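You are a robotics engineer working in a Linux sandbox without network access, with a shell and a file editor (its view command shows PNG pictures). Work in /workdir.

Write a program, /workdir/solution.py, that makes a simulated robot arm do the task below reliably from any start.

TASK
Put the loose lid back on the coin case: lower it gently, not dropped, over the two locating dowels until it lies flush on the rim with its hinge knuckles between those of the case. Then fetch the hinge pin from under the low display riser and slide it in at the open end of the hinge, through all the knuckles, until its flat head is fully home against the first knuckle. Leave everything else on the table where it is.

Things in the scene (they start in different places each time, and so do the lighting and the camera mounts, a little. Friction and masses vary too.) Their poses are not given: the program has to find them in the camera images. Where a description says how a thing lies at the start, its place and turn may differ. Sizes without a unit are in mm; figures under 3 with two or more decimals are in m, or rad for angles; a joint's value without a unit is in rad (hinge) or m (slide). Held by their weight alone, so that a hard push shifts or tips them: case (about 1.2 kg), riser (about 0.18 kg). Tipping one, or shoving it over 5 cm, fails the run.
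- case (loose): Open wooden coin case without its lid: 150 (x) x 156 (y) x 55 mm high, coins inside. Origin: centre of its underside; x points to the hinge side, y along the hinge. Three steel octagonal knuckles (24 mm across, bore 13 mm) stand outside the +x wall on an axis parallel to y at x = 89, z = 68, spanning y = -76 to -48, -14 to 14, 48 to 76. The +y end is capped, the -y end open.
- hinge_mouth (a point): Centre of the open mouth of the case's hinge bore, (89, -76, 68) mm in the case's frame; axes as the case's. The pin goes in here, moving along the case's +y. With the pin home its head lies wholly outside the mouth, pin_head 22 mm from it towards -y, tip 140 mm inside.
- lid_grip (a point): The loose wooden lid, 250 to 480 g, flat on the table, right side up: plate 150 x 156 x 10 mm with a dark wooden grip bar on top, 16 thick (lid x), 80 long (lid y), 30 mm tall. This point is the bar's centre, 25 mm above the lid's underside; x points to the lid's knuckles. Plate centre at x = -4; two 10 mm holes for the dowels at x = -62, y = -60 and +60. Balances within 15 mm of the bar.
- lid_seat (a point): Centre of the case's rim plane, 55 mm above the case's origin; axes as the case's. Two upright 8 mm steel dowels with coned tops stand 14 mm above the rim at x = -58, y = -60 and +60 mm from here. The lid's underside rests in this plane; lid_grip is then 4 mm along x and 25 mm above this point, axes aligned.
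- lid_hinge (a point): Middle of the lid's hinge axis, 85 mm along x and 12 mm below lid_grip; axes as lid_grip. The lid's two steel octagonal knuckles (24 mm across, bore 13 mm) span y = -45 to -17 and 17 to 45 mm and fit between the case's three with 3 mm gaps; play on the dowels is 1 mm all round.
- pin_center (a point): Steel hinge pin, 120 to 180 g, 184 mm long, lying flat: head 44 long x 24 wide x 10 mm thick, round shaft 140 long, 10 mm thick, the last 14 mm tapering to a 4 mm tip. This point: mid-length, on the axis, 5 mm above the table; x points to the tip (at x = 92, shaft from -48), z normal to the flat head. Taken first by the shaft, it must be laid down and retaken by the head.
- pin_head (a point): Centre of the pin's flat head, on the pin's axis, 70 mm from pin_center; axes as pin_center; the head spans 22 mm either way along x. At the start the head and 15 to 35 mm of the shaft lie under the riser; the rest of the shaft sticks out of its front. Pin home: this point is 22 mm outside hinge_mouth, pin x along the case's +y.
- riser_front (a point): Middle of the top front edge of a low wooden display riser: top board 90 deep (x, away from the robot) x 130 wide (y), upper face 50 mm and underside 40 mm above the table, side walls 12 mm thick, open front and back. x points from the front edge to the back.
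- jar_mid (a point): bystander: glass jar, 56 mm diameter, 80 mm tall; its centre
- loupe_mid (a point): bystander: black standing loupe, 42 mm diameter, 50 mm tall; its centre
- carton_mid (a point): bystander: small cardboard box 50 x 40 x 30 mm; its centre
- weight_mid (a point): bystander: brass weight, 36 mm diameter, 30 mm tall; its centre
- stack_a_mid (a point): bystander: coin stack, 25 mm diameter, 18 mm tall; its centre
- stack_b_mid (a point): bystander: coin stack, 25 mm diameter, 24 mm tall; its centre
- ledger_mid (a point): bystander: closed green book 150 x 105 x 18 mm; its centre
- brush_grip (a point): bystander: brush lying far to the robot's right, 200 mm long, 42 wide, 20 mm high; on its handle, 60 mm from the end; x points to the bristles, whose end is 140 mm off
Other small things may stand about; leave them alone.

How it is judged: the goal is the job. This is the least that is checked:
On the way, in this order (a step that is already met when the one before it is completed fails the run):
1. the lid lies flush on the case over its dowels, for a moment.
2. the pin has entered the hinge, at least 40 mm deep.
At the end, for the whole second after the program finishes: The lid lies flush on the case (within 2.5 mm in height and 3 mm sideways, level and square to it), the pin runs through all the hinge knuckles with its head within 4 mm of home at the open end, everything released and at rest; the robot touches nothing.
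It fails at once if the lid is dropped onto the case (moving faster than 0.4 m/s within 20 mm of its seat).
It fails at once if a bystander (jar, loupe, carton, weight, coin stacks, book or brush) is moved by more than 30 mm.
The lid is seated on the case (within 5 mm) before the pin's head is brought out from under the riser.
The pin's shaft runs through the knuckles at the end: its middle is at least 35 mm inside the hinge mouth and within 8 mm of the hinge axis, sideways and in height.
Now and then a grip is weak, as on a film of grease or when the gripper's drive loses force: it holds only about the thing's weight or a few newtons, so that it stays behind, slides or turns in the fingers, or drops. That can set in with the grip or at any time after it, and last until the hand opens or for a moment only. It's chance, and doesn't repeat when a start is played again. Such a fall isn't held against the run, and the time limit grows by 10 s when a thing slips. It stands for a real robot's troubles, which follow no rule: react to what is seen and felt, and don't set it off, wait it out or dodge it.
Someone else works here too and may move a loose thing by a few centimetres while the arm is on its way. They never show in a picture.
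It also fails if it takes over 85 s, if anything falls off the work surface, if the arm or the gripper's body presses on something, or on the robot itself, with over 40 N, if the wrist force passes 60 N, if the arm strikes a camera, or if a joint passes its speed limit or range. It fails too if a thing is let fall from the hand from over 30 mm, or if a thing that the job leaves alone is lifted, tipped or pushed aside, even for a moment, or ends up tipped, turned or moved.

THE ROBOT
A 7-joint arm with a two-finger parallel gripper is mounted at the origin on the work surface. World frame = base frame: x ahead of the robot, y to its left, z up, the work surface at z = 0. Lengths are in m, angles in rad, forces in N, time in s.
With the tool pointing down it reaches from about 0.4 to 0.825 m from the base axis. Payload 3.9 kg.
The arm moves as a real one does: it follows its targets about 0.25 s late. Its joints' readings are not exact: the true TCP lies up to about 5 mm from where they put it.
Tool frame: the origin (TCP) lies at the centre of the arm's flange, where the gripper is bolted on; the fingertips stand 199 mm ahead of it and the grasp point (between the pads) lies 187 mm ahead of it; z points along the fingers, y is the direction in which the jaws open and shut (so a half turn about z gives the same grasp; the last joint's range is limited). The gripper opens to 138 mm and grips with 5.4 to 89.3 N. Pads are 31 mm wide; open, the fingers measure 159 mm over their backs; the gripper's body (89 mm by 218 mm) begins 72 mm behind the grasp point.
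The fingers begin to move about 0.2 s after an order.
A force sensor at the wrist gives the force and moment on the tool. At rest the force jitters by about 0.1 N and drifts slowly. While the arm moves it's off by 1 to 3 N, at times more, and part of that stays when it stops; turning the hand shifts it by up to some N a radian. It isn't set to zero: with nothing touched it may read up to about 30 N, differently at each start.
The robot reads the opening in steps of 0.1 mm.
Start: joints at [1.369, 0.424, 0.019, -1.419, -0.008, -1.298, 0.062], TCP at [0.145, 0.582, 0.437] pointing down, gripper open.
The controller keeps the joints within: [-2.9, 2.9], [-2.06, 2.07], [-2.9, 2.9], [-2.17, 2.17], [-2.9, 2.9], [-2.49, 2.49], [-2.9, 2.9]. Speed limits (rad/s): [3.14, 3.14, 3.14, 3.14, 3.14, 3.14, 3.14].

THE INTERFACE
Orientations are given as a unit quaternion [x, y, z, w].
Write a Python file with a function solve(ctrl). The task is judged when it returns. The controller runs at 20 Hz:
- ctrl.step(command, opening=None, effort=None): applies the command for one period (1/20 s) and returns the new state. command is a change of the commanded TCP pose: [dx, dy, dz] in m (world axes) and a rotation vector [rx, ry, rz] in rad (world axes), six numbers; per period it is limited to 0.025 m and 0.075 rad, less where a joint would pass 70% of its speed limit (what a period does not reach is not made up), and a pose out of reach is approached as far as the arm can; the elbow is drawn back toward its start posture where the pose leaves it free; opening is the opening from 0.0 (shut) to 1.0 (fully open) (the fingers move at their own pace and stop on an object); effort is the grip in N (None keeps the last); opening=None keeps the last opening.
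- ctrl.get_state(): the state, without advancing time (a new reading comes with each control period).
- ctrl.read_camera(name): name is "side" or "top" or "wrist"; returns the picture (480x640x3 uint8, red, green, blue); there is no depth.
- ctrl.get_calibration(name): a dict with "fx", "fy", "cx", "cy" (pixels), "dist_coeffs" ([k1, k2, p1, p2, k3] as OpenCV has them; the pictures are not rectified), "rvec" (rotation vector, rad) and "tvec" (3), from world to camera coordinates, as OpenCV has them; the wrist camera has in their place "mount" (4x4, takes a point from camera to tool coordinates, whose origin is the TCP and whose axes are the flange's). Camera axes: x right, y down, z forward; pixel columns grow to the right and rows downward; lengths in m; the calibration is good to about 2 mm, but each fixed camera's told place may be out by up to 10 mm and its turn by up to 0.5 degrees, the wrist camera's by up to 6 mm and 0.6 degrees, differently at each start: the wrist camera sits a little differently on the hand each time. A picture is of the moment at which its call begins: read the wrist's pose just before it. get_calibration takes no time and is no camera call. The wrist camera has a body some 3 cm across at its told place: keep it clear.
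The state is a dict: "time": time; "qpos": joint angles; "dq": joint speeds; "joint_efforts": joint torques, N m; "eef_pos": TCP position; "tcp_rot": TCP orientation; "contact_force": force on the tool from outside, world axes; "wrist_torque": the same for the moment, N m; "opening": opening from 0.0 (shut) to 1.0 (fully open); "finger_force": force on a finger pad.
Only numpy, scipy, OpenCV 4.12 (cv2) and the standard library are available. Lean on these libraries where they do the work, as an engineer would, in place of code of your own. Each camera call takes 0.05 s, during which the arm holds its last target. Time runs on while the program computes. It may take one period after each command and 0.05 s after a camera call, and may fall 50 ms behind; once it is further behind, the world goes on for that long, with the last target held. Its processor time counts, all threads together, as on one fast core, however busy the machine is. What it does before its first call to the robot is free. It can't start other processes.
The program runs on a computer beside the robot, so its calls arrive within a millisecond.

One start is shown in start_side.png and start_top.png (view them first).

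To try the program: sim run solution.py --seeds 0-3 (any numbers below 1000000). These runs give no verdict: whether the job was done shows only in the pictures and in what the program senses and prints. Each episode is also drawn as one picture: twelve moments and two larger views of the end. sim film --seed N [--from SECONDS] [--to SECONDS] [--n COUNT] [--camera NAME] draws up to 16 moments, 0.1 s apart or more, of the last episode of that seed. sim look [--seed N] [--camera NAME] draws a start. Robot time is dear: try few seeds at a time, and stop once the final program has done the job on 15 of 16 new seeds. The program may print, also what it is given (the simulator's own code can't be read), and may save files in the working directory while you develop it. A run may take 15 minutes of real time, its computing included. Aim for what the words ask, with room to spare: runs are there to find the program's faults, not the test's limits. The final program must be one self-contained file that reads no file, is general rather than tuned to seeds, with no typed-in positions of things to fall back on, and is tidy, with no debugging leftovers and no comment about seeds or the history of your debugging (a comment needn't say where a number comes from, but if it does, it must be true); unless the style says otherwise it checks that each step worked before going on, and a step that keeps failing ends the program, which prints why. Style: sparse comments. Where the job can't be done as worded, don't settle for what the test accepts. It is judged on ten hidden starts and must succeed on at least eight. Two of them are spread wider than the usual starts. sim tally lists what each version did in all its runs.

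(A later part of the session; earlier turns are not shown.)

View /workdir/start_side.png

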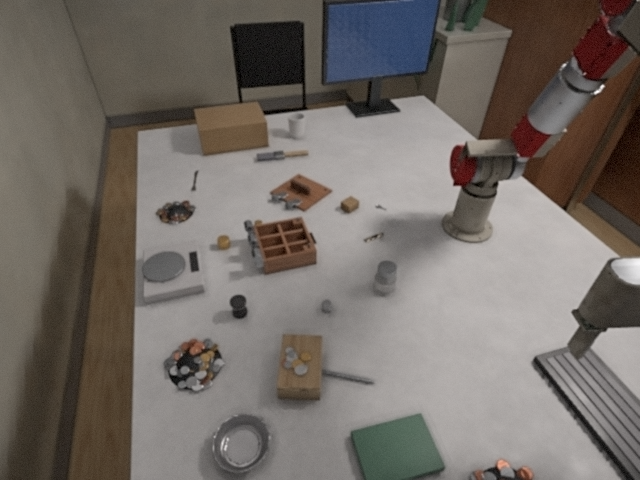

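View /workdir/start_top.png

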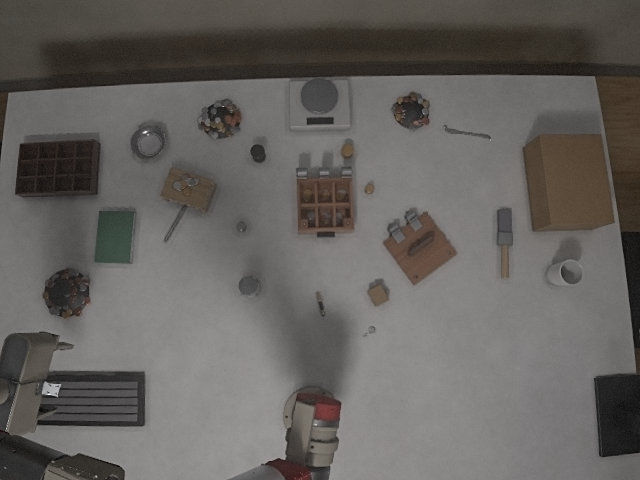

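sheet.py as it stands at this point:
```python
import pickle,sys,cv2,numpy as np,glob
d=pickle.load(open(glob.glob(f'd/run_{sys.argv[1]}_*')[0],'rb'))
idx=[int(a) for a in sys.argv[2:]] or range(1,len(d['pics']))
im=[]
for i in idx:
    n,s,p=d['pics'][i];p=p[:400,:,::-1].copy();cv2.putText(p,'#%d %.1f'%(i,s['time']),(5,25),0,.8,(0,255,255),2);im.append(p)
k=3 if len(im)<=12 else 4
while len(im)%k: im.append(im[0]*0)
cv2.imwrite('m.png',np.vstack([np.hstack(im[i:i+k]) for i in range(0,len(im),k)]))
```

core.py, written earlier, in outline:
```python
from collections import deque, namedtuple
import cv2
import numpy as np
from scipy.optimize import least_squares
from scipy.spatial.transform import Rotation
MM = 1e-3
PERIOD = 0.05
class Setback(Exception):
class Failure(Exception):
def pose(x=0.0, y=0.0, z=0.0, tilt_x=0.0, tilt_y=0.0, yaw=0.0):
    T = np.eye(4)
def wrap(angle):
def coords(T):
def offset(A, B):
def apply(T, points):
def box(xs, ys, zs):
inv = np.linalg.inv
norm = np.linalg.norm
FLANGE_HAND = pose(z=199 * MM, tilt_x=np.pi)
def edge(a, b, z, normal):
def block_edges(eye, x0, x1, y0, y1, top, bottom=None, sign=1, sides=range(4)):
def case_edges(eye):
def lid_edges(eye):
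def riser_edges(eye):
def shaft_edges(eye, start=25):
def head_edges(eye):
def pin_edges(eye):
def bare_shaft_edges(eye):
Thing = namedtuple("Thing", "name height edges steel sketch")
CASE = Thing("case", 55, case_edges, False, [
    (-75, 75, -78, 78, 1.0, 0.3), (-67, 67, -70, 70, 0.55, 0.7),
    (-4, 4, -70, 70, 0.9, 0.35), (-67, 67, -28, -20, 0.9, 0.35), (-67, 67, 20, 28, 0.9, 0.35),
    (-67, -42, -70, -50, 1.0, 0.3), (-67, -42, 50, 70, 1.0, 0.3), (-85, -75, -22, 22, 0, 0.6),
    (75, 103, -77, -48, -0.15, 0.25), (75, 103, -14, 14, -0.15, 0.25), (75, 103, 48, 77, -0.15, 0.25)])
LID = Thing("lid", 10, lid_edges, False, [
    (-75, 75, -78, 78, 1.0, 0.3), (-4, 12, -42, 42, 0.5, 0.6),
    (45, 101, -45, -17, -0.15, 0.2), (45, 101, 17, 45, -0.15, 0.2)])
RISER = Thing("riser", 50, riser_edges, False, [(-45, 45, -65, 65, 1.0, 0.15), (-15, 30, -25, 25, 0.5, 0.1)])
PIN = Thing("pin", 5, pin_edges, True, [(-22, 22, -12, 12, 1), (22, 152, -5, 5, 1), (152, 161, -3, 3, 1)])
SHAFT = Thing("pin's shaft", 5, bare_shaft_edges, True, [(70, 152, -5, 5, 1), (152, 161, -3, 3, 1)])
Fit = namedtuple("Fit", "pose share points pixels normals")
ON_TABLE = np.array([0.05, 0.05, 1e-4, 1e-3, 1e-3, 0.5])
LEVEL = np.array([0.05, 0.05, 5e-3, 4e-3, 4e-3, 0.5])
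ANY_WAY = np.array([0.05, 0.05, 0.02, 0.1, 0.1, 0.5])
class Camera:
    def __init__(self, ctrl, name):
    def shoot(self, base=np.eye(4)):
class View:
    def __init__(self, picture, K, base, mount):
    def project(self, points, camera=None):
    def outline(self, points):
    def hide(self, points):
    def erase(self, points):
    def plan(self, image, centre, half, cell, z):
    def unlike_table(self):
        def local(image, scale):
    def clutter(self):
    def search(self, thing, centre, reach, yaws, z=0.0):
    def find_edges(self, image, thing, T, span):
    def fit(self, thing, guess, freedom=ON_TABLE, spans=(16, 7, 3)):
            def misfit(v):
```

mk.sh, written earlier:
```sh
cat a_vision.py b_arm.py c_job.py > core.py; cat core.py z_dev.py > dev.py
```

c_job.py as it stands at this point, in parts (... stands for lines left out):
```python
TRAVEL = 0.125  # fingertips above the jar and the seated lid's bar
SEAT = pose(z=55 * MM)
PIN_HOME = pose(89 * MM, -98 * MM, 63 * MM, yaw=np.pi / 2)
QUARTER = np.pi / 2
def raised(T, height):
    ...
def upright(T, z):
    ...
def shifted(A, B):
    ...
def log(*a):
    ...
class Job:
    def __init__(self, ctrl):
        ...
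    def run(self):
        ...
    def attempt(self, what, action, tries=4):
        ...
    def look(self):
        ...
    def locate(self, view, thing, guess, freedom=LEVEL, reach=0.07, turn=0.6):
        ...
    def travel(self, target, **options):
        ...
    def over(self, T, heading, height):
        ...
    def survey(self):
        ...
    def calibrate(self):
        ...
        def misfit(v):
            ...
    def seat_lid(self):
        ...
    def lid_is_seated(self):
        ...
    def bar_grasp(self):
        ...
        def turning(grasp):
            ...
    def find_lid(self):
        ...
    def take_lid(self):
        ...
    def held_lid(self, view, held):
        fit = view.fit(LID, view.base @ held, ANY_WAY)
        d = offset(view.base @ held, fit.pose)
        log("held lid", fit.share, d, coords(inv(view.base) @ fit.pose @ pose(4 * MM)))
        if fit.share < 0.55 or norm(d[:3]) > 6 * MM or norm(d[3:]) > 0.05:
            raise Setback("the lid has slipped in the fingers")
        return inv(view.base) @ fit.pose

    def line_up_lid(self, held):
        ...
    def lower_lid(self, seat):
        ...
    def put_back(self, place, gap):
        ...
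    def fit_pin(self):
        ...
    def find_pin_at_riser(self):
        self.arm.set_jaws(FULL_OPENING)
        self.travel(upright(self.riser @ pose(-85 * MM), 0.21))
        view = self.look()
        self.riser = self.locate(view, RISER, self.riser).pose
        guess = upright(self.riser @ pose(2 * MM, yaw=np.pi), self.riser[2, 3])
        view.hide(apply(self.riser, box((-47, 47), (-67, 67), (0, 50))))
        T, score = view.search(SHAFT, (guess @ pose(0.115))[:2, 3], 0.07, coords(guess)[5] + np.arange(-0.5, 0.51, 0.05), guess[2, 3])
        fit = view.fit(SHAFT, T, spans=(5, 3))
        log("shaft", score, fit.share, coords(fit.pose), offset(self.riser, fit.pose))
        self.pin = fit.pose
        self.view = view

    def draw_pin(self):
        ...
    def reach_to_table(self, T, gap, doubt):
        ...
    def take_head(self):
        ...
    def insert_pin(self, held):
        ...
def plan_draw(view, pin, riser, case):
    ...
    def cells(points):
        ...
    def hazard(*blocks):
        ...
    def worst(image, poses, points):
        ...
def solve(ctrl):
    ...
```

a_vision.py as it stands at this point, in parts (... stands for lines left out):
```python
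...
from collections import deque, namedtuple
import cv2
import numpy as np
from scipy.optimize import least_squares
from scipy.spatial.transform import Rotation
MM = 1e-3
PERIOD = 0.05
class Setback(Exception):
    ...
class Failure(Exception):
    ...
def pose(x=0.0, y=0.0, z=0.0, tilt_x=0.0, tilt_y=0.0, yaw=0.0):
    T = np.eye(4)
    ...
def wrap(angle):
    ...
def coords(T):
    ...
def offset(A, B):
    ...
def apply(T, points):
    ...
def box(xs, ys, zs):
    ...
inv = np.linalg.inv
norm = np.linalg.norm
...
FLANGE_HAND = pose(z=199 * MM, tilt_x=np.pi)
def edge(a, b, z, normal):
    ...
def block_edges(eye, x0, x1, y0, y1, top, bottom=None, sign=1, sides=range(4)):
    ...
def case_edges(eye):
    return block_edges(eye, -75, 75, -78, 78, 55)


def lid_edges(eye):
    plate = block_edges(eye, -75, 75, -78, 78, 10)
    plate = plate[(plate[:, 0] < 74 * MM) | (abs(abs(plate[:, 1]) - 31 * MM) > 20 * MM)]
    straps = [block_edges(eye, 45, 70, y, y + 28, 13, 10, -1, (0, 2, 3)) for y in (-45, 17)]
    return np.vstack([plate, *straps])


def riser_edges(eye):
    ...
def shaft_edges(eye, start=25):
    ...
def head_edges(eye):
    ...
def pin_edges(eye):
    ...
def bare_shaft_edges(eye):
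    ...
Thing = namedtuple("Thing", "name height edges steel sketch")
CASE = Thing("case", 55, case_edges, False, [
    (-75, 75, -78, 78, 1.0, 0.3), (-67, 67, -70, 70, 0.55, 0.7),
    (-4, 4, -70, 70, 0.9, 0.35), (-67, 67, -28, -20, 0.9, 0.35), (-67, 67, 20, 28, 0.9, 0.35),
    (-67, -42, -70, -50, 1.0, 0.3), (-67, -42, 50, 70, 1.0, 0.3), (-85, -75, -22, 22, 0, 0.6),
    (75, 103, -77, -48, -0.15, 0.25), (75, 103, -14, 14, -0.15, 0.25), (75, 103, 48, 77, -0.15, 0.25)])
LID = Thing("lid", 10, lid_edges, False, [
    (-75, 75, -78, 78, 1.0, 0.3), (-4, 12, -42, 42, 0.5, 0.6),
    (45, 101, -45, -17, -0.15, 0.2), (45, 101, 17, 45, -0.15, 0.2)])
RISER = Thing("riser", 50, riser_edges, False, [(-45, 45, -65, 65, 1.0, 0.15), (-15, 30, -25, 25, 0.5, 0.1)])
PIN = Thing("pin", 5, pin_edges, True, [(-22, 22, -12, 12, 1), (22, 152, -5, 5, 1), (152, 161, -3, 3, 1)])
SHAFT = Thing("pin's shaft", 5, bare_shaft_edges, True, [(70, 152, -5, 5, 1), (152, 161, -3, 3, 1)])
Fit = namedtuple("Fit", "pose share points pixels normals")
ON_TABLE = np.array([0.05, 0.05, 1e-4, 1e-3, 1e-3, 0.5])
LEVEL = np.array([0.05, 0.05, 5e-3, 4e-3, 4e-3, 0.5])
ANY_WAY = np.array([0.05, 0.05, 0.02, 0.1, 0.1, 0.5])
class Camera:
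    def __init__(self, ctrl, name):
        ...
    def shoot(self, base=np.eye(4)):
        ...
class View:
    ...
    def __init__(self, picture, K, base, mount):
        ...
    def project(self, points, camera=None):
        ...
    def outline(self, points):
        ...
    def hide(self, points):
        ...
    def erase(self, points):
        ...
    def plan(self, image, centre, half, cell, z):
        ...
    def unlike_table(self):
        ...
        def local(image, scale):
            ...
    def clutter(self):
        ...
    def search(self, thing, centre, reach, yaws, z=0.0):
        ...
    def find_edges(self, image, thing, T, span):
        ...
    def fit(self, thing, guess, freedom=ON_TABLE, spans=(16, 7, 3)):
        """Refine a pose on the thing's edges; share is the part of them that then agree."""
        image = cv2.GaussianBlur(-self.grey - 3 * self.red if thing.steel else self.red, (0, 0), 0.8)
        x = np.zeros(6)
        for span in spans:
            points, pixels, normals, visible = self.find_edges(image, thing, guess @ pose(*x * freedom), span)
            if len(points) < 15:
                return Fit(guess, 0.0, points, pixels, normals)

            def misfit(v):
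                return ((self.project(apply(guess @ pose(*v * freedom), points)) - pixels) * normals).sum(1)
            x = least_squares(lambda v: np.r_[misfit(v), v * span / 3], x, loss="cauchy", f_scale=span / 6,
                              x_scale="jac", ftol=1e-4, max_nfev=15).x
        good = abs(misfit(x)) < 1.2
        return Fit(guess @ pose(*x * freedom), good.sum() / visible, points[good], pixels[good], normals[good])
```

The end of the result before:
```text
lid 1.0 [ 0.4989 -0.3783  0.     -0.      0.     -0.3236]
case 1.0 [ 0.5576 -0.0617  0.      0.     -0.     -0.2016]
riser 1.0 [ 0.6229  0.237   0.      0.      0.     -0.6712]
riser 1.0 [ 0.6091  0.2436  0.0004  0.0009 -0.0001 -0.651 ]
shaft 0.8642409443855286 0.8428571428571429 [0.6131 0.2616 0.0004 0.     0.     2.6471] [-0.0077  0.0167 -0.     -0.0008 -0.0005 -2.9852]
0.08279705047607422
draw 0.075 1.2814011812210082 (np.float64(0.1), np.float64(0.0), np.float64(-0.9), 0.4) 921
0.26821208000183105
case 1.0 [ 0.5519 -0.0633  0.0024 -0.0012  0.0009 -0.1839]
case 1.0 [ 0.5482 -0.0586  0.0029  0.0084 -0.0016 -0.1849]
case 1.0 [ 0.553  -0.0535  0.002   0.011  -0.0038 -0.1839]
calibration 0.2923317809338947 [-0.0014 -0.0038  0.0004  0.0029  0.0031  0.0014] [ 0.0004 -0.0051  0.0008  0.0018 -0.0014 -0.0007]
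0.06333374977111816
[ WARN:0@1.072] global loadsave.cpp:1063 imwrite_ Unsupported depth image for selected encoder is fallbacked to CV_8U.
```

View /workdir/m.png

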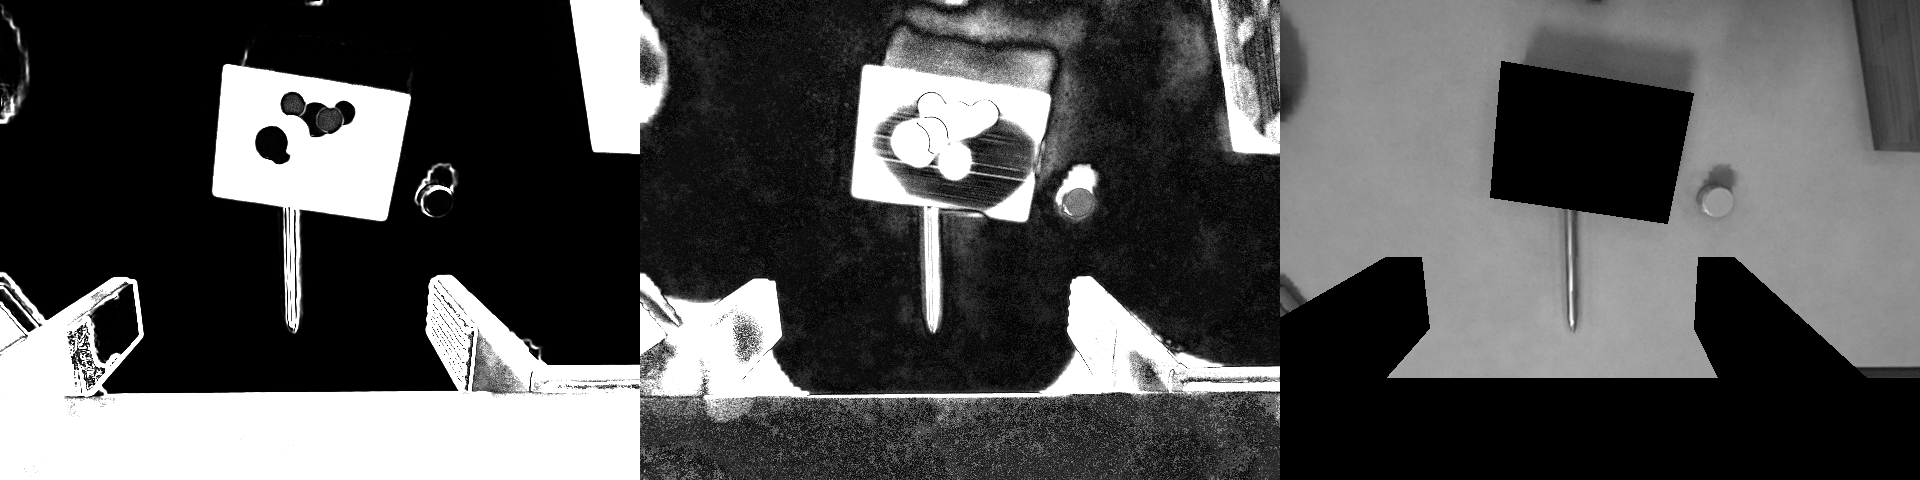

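```bash
cd /workdir; sed -i 's/self.riser @ pose(-85 \* MM), 0.21/self.riser @ pose(-120 * MM), 0.25/' c_job.py; sh mk.sh; time sim run dev.py --seeds 0
```

```text
seed 0: ran (30.28 s, 1.58 s of it while the program computed)
  peaks (forces smoothed over 0.04 s; joint_speed as a share of its limit): {'wrist_N': 13.64, 'joint_speed': 0.42}
  printed:
    0.0 #0 lid 1 [498.9 -378.3 0.0 -0.0 0.0 -323.6]
    0.0 #0 case 1 [557.6 -61.7 0.0 0.0 -0.0 -201.6]
    0.0 #0 riser 1 [622.9 237.0 0.0 0.0 0.0 -671.2]
    3.1 #1 case 1 [551.9 -63.0 2.3 -1.0 0.7 -183.9]
    4.8 #2 case 1 [548.6 -59.4 2.1 2.9 -0.9 -183.7]
    6.5 #3 case 1 [551.3 -53.9 2.0 7.8 -3.9 -183.7]
    6.5 #3 calibration 0.3614 [-3.0 -2.9 0.3 5.2 7.7 3.2] [2.4 -4.3 0.8 -0.8 -3.6 -1.0]
    8.0 #4 lid 1 [498.0 -376.1 0.4 -3.6 -2.2 -313.2] [4.4 -322.2 -55.7 -2.4 0.8 -128.5]
    8.9 #5 lid 1 [497.8 -376.2 0.6 0.0 1.1 -313.6]
    11.0 #6 held lid 0.95 [-0.2 0.1 -0.2 -0.8 13.7 0.4] [-0.3 0.2 -17.8 -11.0 -1.0 1572.7]
    12.6 #7 held lid 0.7071 [0.0 0.0 0.0 -0.1 1.0 -0.4] [-0.3 0.2 -17.8 -12.0 -1.1 1572.3]
    12.6 #7 case 0.9759 [552.6 -58.8 0.8 -1.3 -3.4 -185.2]
    16.9 #7 contact 0.0007935
    18.5 #8 lid 1 [552.2 -57.9 56.2 -6.2 -11.0 -183.5] [-0.3 0.7 0.4 -3.5 -8.4 1.7]
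    20.1 #9 riser 1 [612.9 241.6 -0.7 0.1 0.1 -652.6]
    20.1 #9 shaft 0.8248 0.6714 [616.9 259.7 -0.7 0.0 0.0 2657.3] [-7.8 16.8 -0.0 0.0 -0.1 -2973.3]
    20.1 #9 draw 0.075 1.156 0.11 0.03 0.3 0.4 912
    21.5 #10 pin's shaft 0.4714 [613.4 253.4 -0.7 0.0 0.0 2633.3]
    21.5 s, fitting the pin: the pin's shaft is not to be seen where expected
    22.6 #11 riser 1 [612.9 241.8 -0.5 -0.4 0.2 -652.8]
    22.6 #11 shaft 0.8294 0.7286 [617.4 260.8 -0.5 0.0 0.0 2659.6] [-8.0 17.8 0.0 0.5 0.1 -2970.8]
    22.6 #11 draw 0.08 1.331 0.1 -0.03 -0.6 0.4 903
    23.9 #12 pin's shaft 0.4571 [613.7 253.9 -0.5 0.0 0.0 2638.9]
    23.9 s, fitting the pin: the pin's shaft is not to be seen where expected
    25.1 #13 riser 1 [613.0 241.8 -0.6 -0.5 0.3 -653.2]
    25.1 #13 shaft 0.829 0.6857 [615.8 261.4 -0.6 0.0 0.0 2655.9] [-9.6 17.3 0.0 0.6 0.1 -2974.1]
    25.1 #13 draw 0.08 1.35 0.08 -0.03 -0.45 0.4 942
    26.4 #14 pin's shaft 0.4857 [611.7 254.1 -0.6 0.0 0.0 2631.8]
    26.4 s, fitting the pin: the pin's shaft is not to be seen where expected
    27.5 #15 riser 1 [613.0 241.9 -0.5 -0.6 0.3 -652.7]
    27.5 #15 shaft 0.83 0.7143 [615.3 260.6 -0.5 0.0 0.0 2653.7] [-9.6 16.3 0.0 0.6 0.1 -2976.8]
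    27.5 #15 draw 0.075 0.9611 0.11 0.03 0.15 0.4 933
    28.9 #16 pin's shaft 0.4429 [612.3 255.3 -0.5 0.0 0.0 2645.1]
    28.9 s, fitting the pin: the pin's shaft is not to be seen where expected
    Stopped: fitting the pin went wrong 4 times.
    d/run_2_904.pkl end 28.9333
seed 0 drawn, picture: /workdir/pics/film_3_0.png
1 run

real	0m30.710s
user	0m0.021s
sys	0m0.007s
```

```bash
cd /workdir; python3 sheet.py 2 1 2 3 4 5 6 7 8 9 10 11 12
```

View /workdir/m.png

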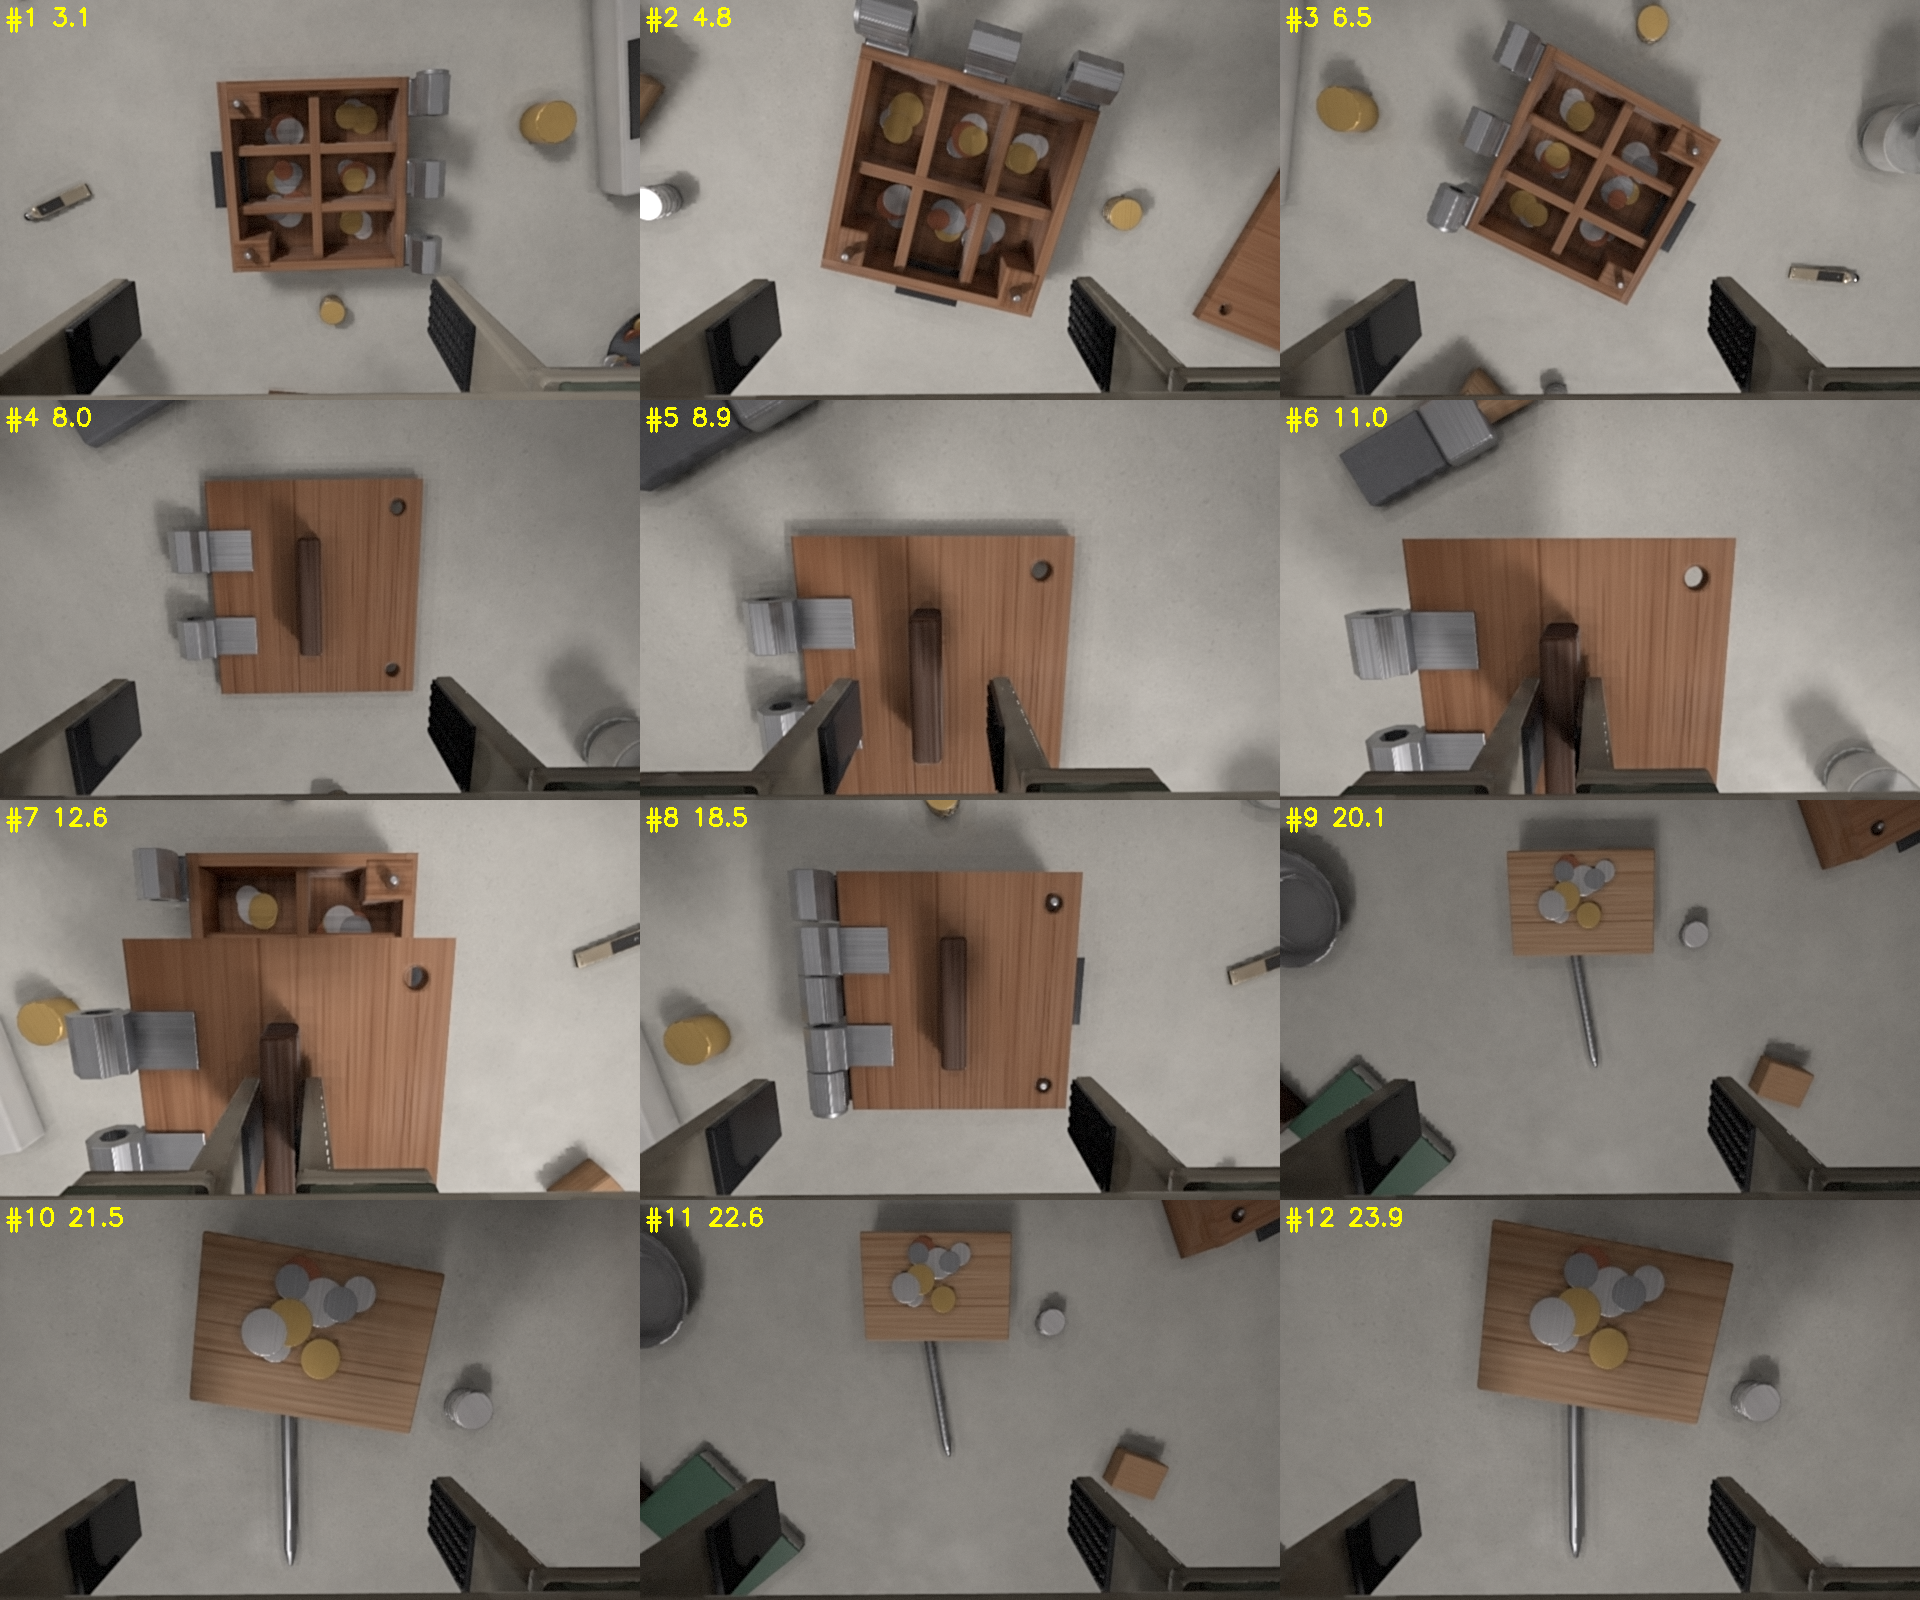

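```bash
cd /workdir; cat > rp.py <<'E'
from core import *
import core,pickle,time,glob
np.set_printoptions(precision=2,suppress=True,linewidth=220)
cv2.setNumThreads(1)
class Rp:
    def __init__(s,n):
        s.d=pickle.load(open(glob.glob(f'd/run_{n}_*')[0],'rb'));s.i=0;s.j=Job(s);s.m0=s.j.wrist.mount.copy()
        for t,i,a in s.d['logs']:
            if a[0]=='calibration': s.j.wrist.mount=s.m0@pose(*a[2])
    def get_calibration(s,n): return s.d['cal'][n]
    def read_camera(s,n): return s.d['pics'][s.i][2]
    def get_state(s): return s.d['pics'][s.i][1]
    def view(s,i): s.i=i; return s.j.look()
    def logs(s,k): return [(i,a) for t,i,a in s.d['logs'] if a[0]==k]
E
cat > t4.py <<'E'
from rp import *
r=Rp(2)
im=r.d['pics'][10][2].astype(float);print(im[260:280,272:308].mean(0).T.round())
im=r.d['pics'][9][2].astype(float);print(im[200,292:320].T.round())
for i in range(1,12):
    s=r.d['pics'][i][1];print(i,s['dq']*1e3,s['qpos'])
for i,a in r.logs('case')[1:4]+r.logs('lid')[1:]+r.logs('riser')[1:3]:
    v=r.view(i);th={'case':CASE,'lid':LID,'riser':RISER}[a[0]];f=v.fit(th,pose(*a[2]),np.array([1,1,1,1,1,1.]),(5,3,3))
    e=((v.project(apply(f.pose,f.points))-f.pixels)*f.normals).sum(1);print(i,a[0],coords(f.pose)*1e3,e.std(),coords(v.base)*1e3)
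E
python3 t4.py
```

```text
[[134. 132. 129. 127. 122. 120. 120. 121. 121. 112.  83.  70.  78. 102. 156. 188. 188. 151. 103.  77.  74.  73.  72.  74.  78.  84.  97. 113. 118. 122. 126. 128. 134. 135. 134. 133.]
 [130. 129. 126. 123. 119. 116. 116. 118. 118. 109.  81.  68.  77. 100. 154. 186. 187. 149. 101.  75.  72.  70.  69.  72.  75.  82.  95. 110. 115. 119. 122. 125. 130. 132. 130. 129.]
 [125. 123. 120. 118. 114. 112. 112. 114. 114. 106.  79.  67.  76. 101. 155. 188. 188. 150. 102.  75.  71.  69.  68.  69.  72.  78.  91. 106. 110. 114. 118. 120. 125. 126. 125. 124.]]
[[126. 123. 116. 111. 105. 103.  84.  67.  74.  96. 121. 124.  98.  77.  64.  67.  78.  92. 102. 110. 116. 124. 123. 126. 127. 129. 128. 126.]
 [122. 120. 113. 108. 103. 101.  82.  65.  73.  95. 120. 123.  96.  75.  62.  65.  76.  90.  99. 108. 113. 121. 120. 123. 123. 126. 125. 123.]
 [118. 115. 109. 103.  99.  97.  79.  64.  72.  95. 120. 123.  97.  75.  61.  63.  73.  86.  95. 103. 108. 116. 115. 118. 118. 121. 119. 118.]]
1 [-54.34   1.47 123.97  10.57 -40.27  -9.6   -0.64] [ 0.11  0.39 -0.32 -1.59  0.13 -1.19 -1.6 ]
2 [-107.66    1.59  110.95  -60.5   -61.07   23.11   71.08] [ 0.28  0.43 -0.41 -1.72  0.19 -1.03 -0.27]
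3 [-71.84   5.63 151.87  15.18 -80.34  -0.76 101.51] [ 0.35  0.48 -0.46 -1.53  0.22 -1.2   1.13]
4 [-45.03   2.68 151.29   0.25 -81.07  35.44  76.24] [-0.31  0.65 -0.36 -1.42  0.24 -1.12  1.18]
5 [-45.75   2.9   98.58 -41.45 -69.61  26.23  45.83] [-0.44  0.7  -0.25 -1.51  0.19 -0.96  1.14]
6 [-29.21 -59.19  50.87  65.6  -39.11 -65.4   28.16] [-0.52  0.57 -0.12 -1.44  0.07 -1.15  1.24]
7 [ -7.89   0.94  -2.28 -20.3   -1.5  -30.45  21.73] [ 0.05  0.41 -0.01 -1.66 -0.   -1.05  1.8 ]
8 [-25.25   2.14   2.63   1.95   2.81 -24.43  26.75] [ 0.03  0.45 -0.01 -1.62  0.   -1.07  1.77]
9 [  24.62   19.4  -121.98   30.53   -5.22  -18.73  -34.92] [ 0.41  0.41  0.27 -1.41 -0.12 -1.33  1.35]
10 [ 53.82   4.6  -42.83 -20.49  30.38  24.87 -34.74] [ 0.41  0.56  0.19 -1.57 -0.12 -1.03  1.13]
11 [-42.32 -19.98 -58.51  34.99  19.98 -28.63  -2.65] [ 0.51  0.42  0.13 -1.41 -0.05 -1.33  1.3 ]
1 case [ 552.87  -58.63    0.85   -4.41   -4.69 -184.82] 0.2990763848707843 [ 528.25  -98.78  210.15    3.27   -1.79 1358.71]
2 case [ 553.12  -58.61    0.87   -2.35   -7.78 -185.1 ] 0.40889237907107584 [510.52 -46.68 147.75  -8.14   4.7   73.84]
3 case [ 552.96  -58.25    0.63    4.92   -6.08 -185.58] 0.36050528406026866 [  552.93   -15.32   197.84    -2.74    10.71 -1279.07]
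4 lid [ 497.97 -376.08    0.4    -3.48   -2.45 -313.23] 0.1526986438580616 [  524.89  -344.89   125.82     2.4      0.95 -1895.5 ]
5 lid [ 497.88 -376.23    0.58    1.31    8.23 -313.29] 0.11296498229939354 [  501.75  -376.61    51.16     1.55     2.11 -1883.37]
8 lid [ 552.24  -57.94   56.18   -6.49  -10.97 -183.5 ] 0.2705599966589218 [  576.3    -22.86   149.26    -1.55    -6.22 -1752.01]
9 riser [ 612.82  241.66   -0.65    1.5     2.35 -652.57] 0.1374845566314457 [ 528.76  310.8   250.43   -2.23   -8.62 -667.27]
11 riser [ 612.74  241.38   -0.37  -10.15    5.03 -653.86] 0.1897482911625442 [ 516.78  314.15  246.88   -2.77    2.97 -650.34]
```

```bash
cd /workdir; cat > t4.py <<'E'
from rp import *
r=Rp(2);out=[]
for i,a in r.logs('case')[1:4]+r.logs('lid')[1:]:
    v=r.view(i);th={'case':CASE,'lid':LID,'riser':RISER}[a[0]];f=v.fit(th,pose(*a[2]),LEVEL,(5,3,3))
    e=((v.project(apply(f.pose,f.points))-f.pixels)*f.normals).sum(1)
    im=cv2.cvtColor(cv2.resize(np.clip(v.red*400+60,0,255).astype(np.uint8),None,fx=2,fy=2),cv2.COLOR_GRAY2BGR)
    for p,n,k in zip(f.pixels,f.normals,e): cv2.line(im,(p*2+.5).round().astype(int),((p-n*k*20)*2+.5).round().astype(int),(0,0,255),1)
    out.append(im[:780,250:1000])
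cv2.imwrite('m.png',np.vstack([np.hstack(out[:3]),np.hstack(out[3:6])]))
E
python3 t4.py
```

View /workdir/m.png

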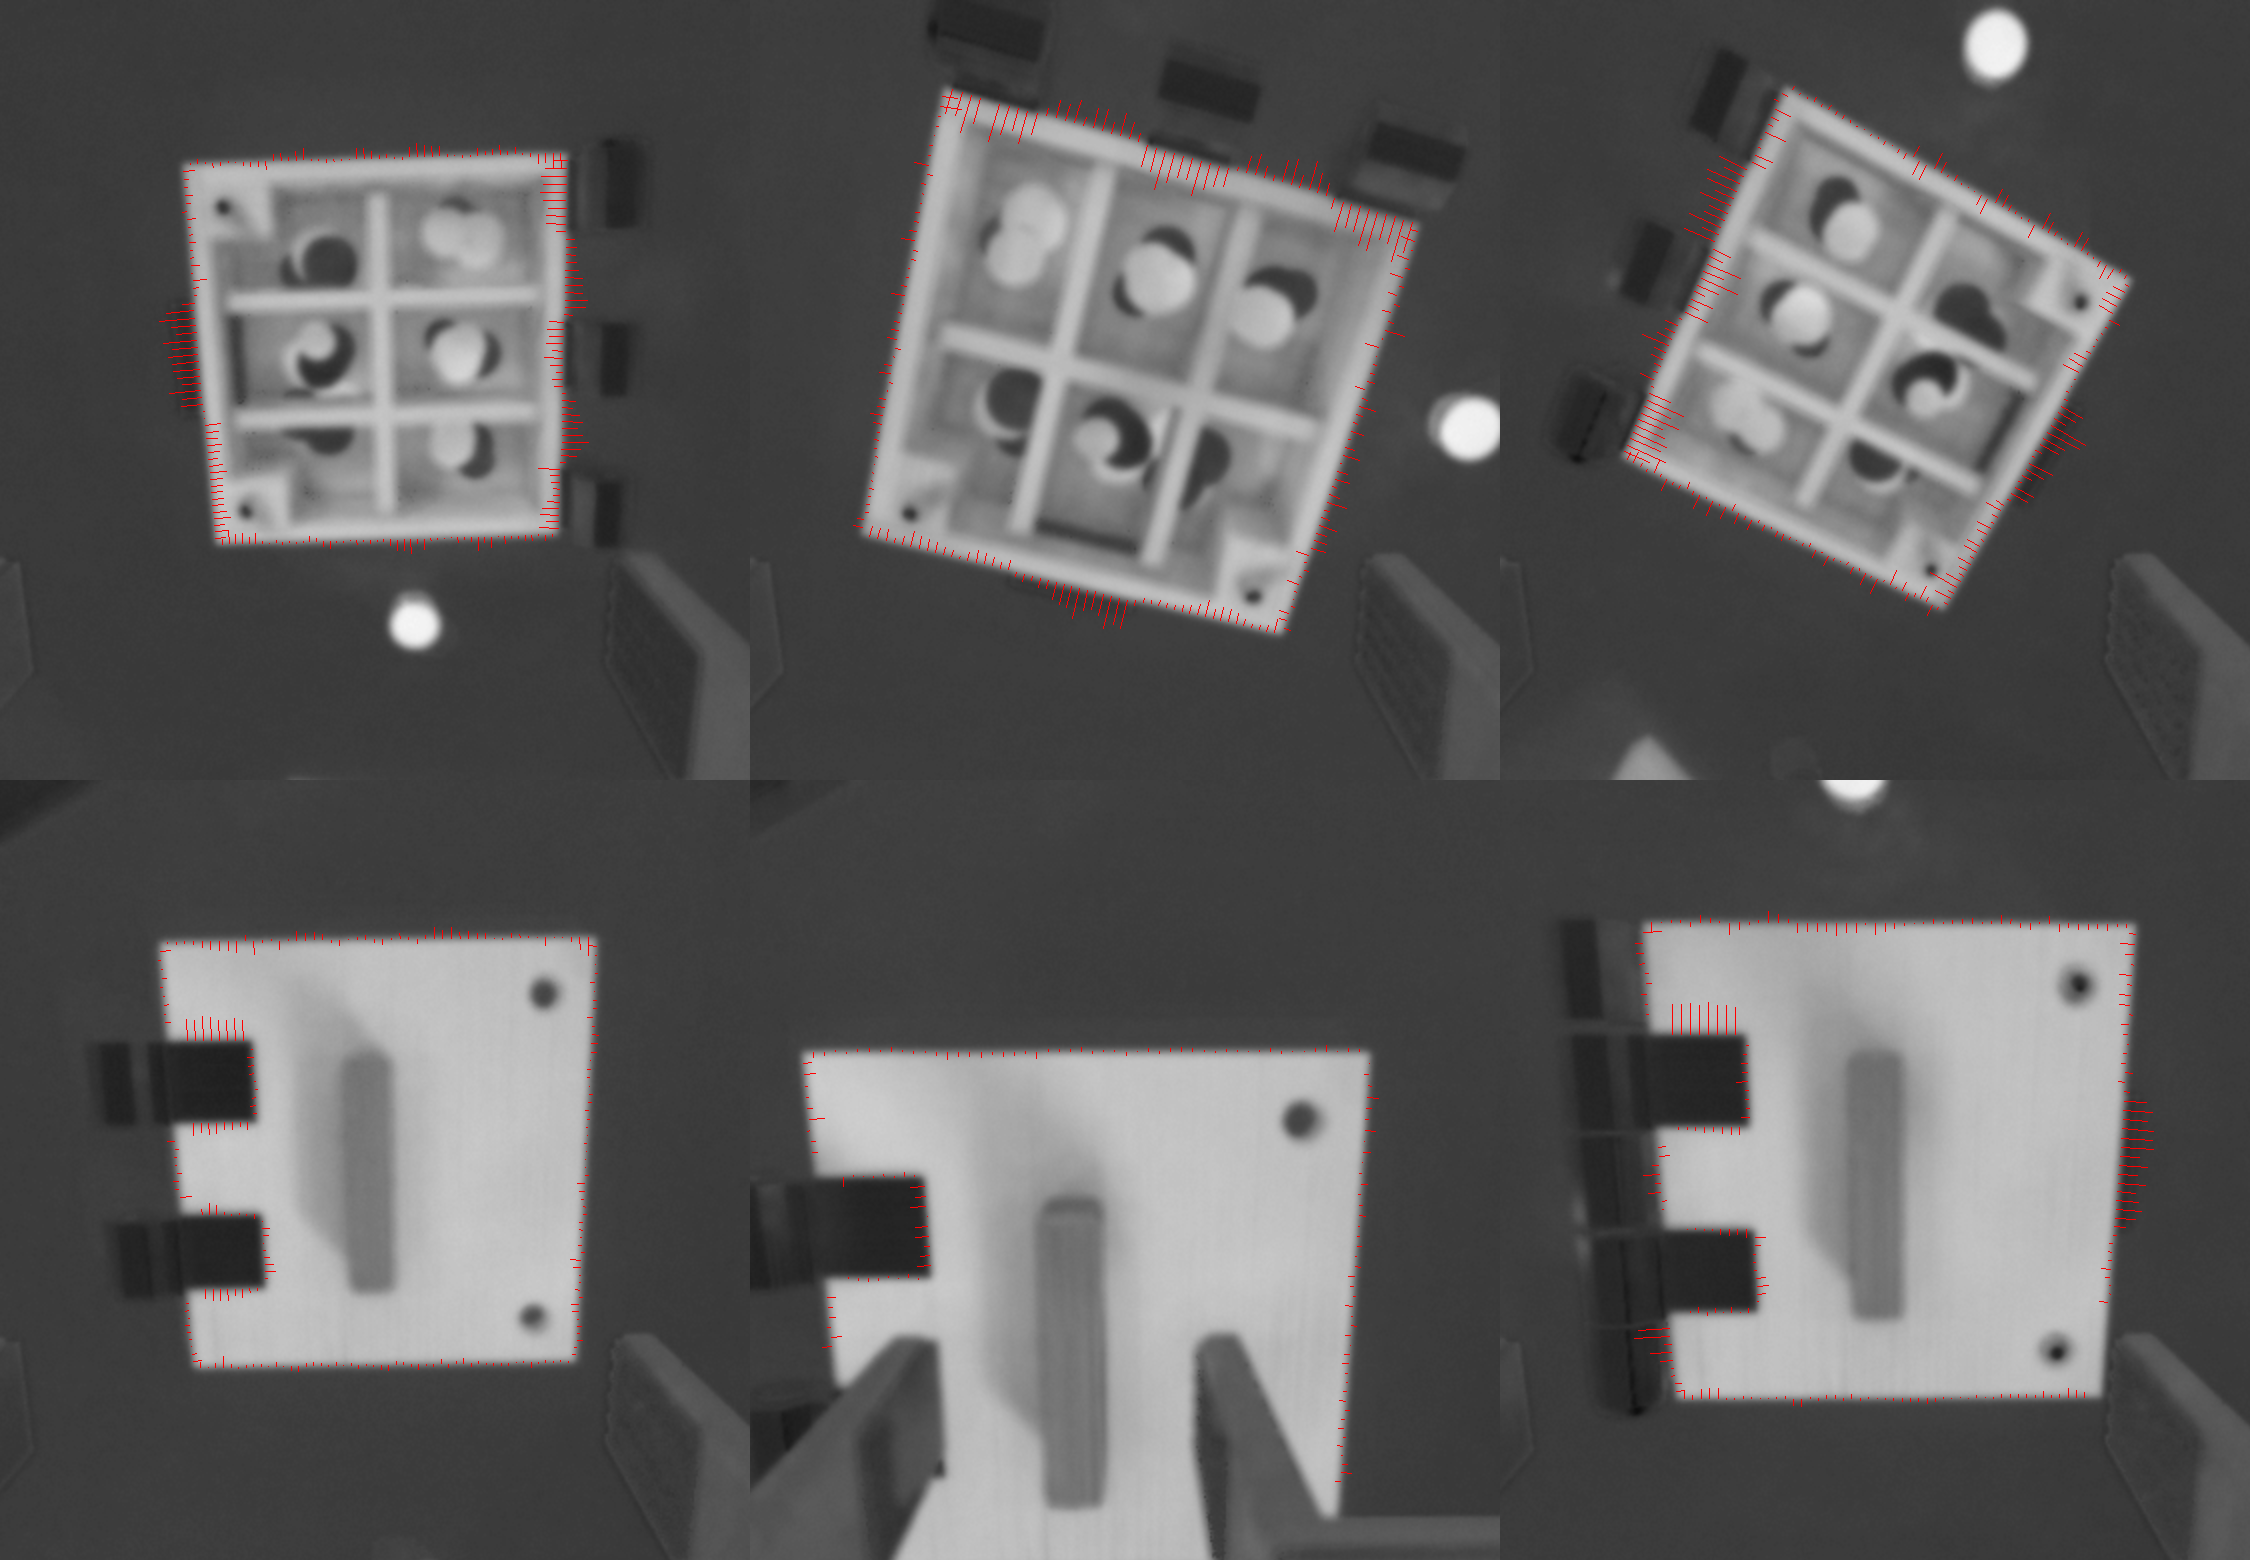

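```bash
cd /workdir; python3 - <<'E'
s=open('a_vision.py').read()
s=s.replace('''    return block_edges(eye, -75, 75, -78, 78, 55)
''','''    rim = block_edges(eye, -75, 75, -78, 78, 55)
    x, y = rim[:, 0] / MM, abs(rim[:, 1]) / MM
    knuckles, clasp = (x > 74) & (abs(y - 31) > 14), (x < -74) & (y < 26)
    return rim[~knuckles & ~clasp]
''')
s=s.replace('''    plate = plate[(plate[:, 0] < 74 * MM) | (abs(abs(plate[:, 1]) - 31 * MM) > 20 * MM)]
    straps = [block_edges(eye, 45, 70, y, y + 28, 13, 10, -1, (0, 2, 3)) for y in (-45, 17)]
    return np.vstack([plate, *straps])''','''    x, y = plate[:, 0] / MM, abs(plate[:, 1]) / MM
    knuckles, clasp = (x > 74) & (abs(y - 31) < 20), (x < -74) & (y < 24)
    straps = [block_edges(eye, 45, 70, y0, y0 + 28, 12.5, 12, -1, (0, 2, 3)) for y0 in (-45, 17)]
    return np.vstack([plate[~knuckles & ~clasp], *straps])''')
s=s.replace('''        image = cv2.GaussianBlur(-self.grey - 3 * self.red if thing.steel else self.red, (0, 0), 0.8)
''','''        image = self.red
        if thing.steel:
            matte = cv2.morphologyEx(self.grey, cv2.MORPH_OPEN, np.ones((9, 9)))
            image = -matte - 3 * self.red
        image = cv2.GaussianBlur(image, (0, 0), 0.8)
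''')
s=s.replace("abs(misfit(x)) < 1.2","abs(misfit(x)) < (2.0 if thing.steel else 1.2)")
open('a_vision.py','w').write(s)
s=open('c_job.py').read()
s=s.replace('''            raise Setback("the lid has slipped in the fingers")
''','''            raise Setback("the lid has slipped in the fingers")
        if norm(d[3:5]) < 0.02:
            fit = view.fit(LID, view.base @ held, LEVEL * [1, 1, 1, 0.25, 0.25, 1], (7, 3))
''')
open('c_job.py','w').write(s)
E
sh mk.sh; time sim run dev.py --seeds 0
```

```text
seed 0: ran (47.73 s, 0.72 s of it while the program computed)
  peaks (forces smoothed over 0.04 s; joint_speed as a share of its limit): {'wrist_N': 15.23, 'joint_speed': 0.42}
  printed:
    0.0 #0 lid 1 [498.7 -378.3 0.0 -0.0 0.0 -323.0]
    0.0 #0 case 1 [559.1 -62.0 0.0 -0.0 -0.0 -199.3]
    0.0 #0 riser 1 [622.9 237.0 0.0 0.0 0.0 -671.2]
    3.1 #1 case 1 [552.2 -63.0 2.5 0.3 0.6 -183.8]
    4.8 #2 case 1 [548.9 -59.3 2.4 9.9 -1.3 -184.4]
    6.5 #3 case 1 [551.8 -54.2 2.4 3.3 -9.9 -184.2]
    6.5 #3 calibration 0.1895 [-3.2 -3.1 0.4 4.8 8.1 3.2] [2.1 -4.1 0.9 0.7 -2.8 -1.0]
    8.0 #4 lid 1 [497.9 -376.1 0.1 -0.5 -4.1 -313.3] [4.2 -322.3 -55.5 -0.5 -1.3 -128.1]
    8.9 #5 lid 1 [497.6 -376.2 0.2 -3.1 -10.2 -313.8]
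    11.0 #6 held lid 1 [-0.5 -0.0 -0.4 -3.7 7.3 0.2] [-0.3 -0.3 -18.4 -4.6 -3.7 -4710.6]
    12.6 #7 held lid 0.7317 [0.0 -0.1 -0.0 -3.7 4.4 0.3] [-0.3 -0.3 -18.3 -1.9 -3.8 -4710.7]
    12.6 #7 case 1 [552.7 -58.6 0.9 0.2 -2.9 -183.8]
    16.9 #7 contact 0.0006885
    18.6 #8 lid 1 [553.3 -58.0 55.8 1.2 -13.8 -181.4] [0.6 0.8 -0.1 2.9 -10.6 2.4]
    20.1 #9 riser 1 [612.9 241.6 -0.8 0.0 0.0 -652.1]
    20.1 #9 shaft 0.8241 1 [616.5 259.0 -0.8 0.0 0.0 2645.3] [-7.7 16.0 0.0 -0.0 -0.0 -2985.7]
    20.1 #9 draw 0.075 1.576 0.11 -0.03 -0.45 0.4 918
    21.5 #10 pin's shaft 0.8429 [616.6 259.1 -0.8 0.0 0.0 2644.7]
    23.8 #10 table 0.000666 0.0009009 -0.000791
    30.2 #12 pin 0.9932 [540.6 331.7 -0.8 -0.0 -0.0 2188.9]
    32.0 #12 table 0.0007373 0.000666 -0.0007934
    35.3 #15 lid 1 [553.2 -58.3 56.2 1.6 -15.1 -181.0]
    35.3 #15 lid moved [-0.0 -0.3 0.5 0.6 -1.2 0.5]
    38.0 #16 held pin 0.8932 [-0.0 0.1 -2.9 0.0 268.2 14.9]
    d/run_3_904.pkl end 46.375
seed 0 drawn, picture: /workdir/pics/film_4_0.png
1 run

real	0m48.970s
user	0m0.020s
sys	0m0.004s
```

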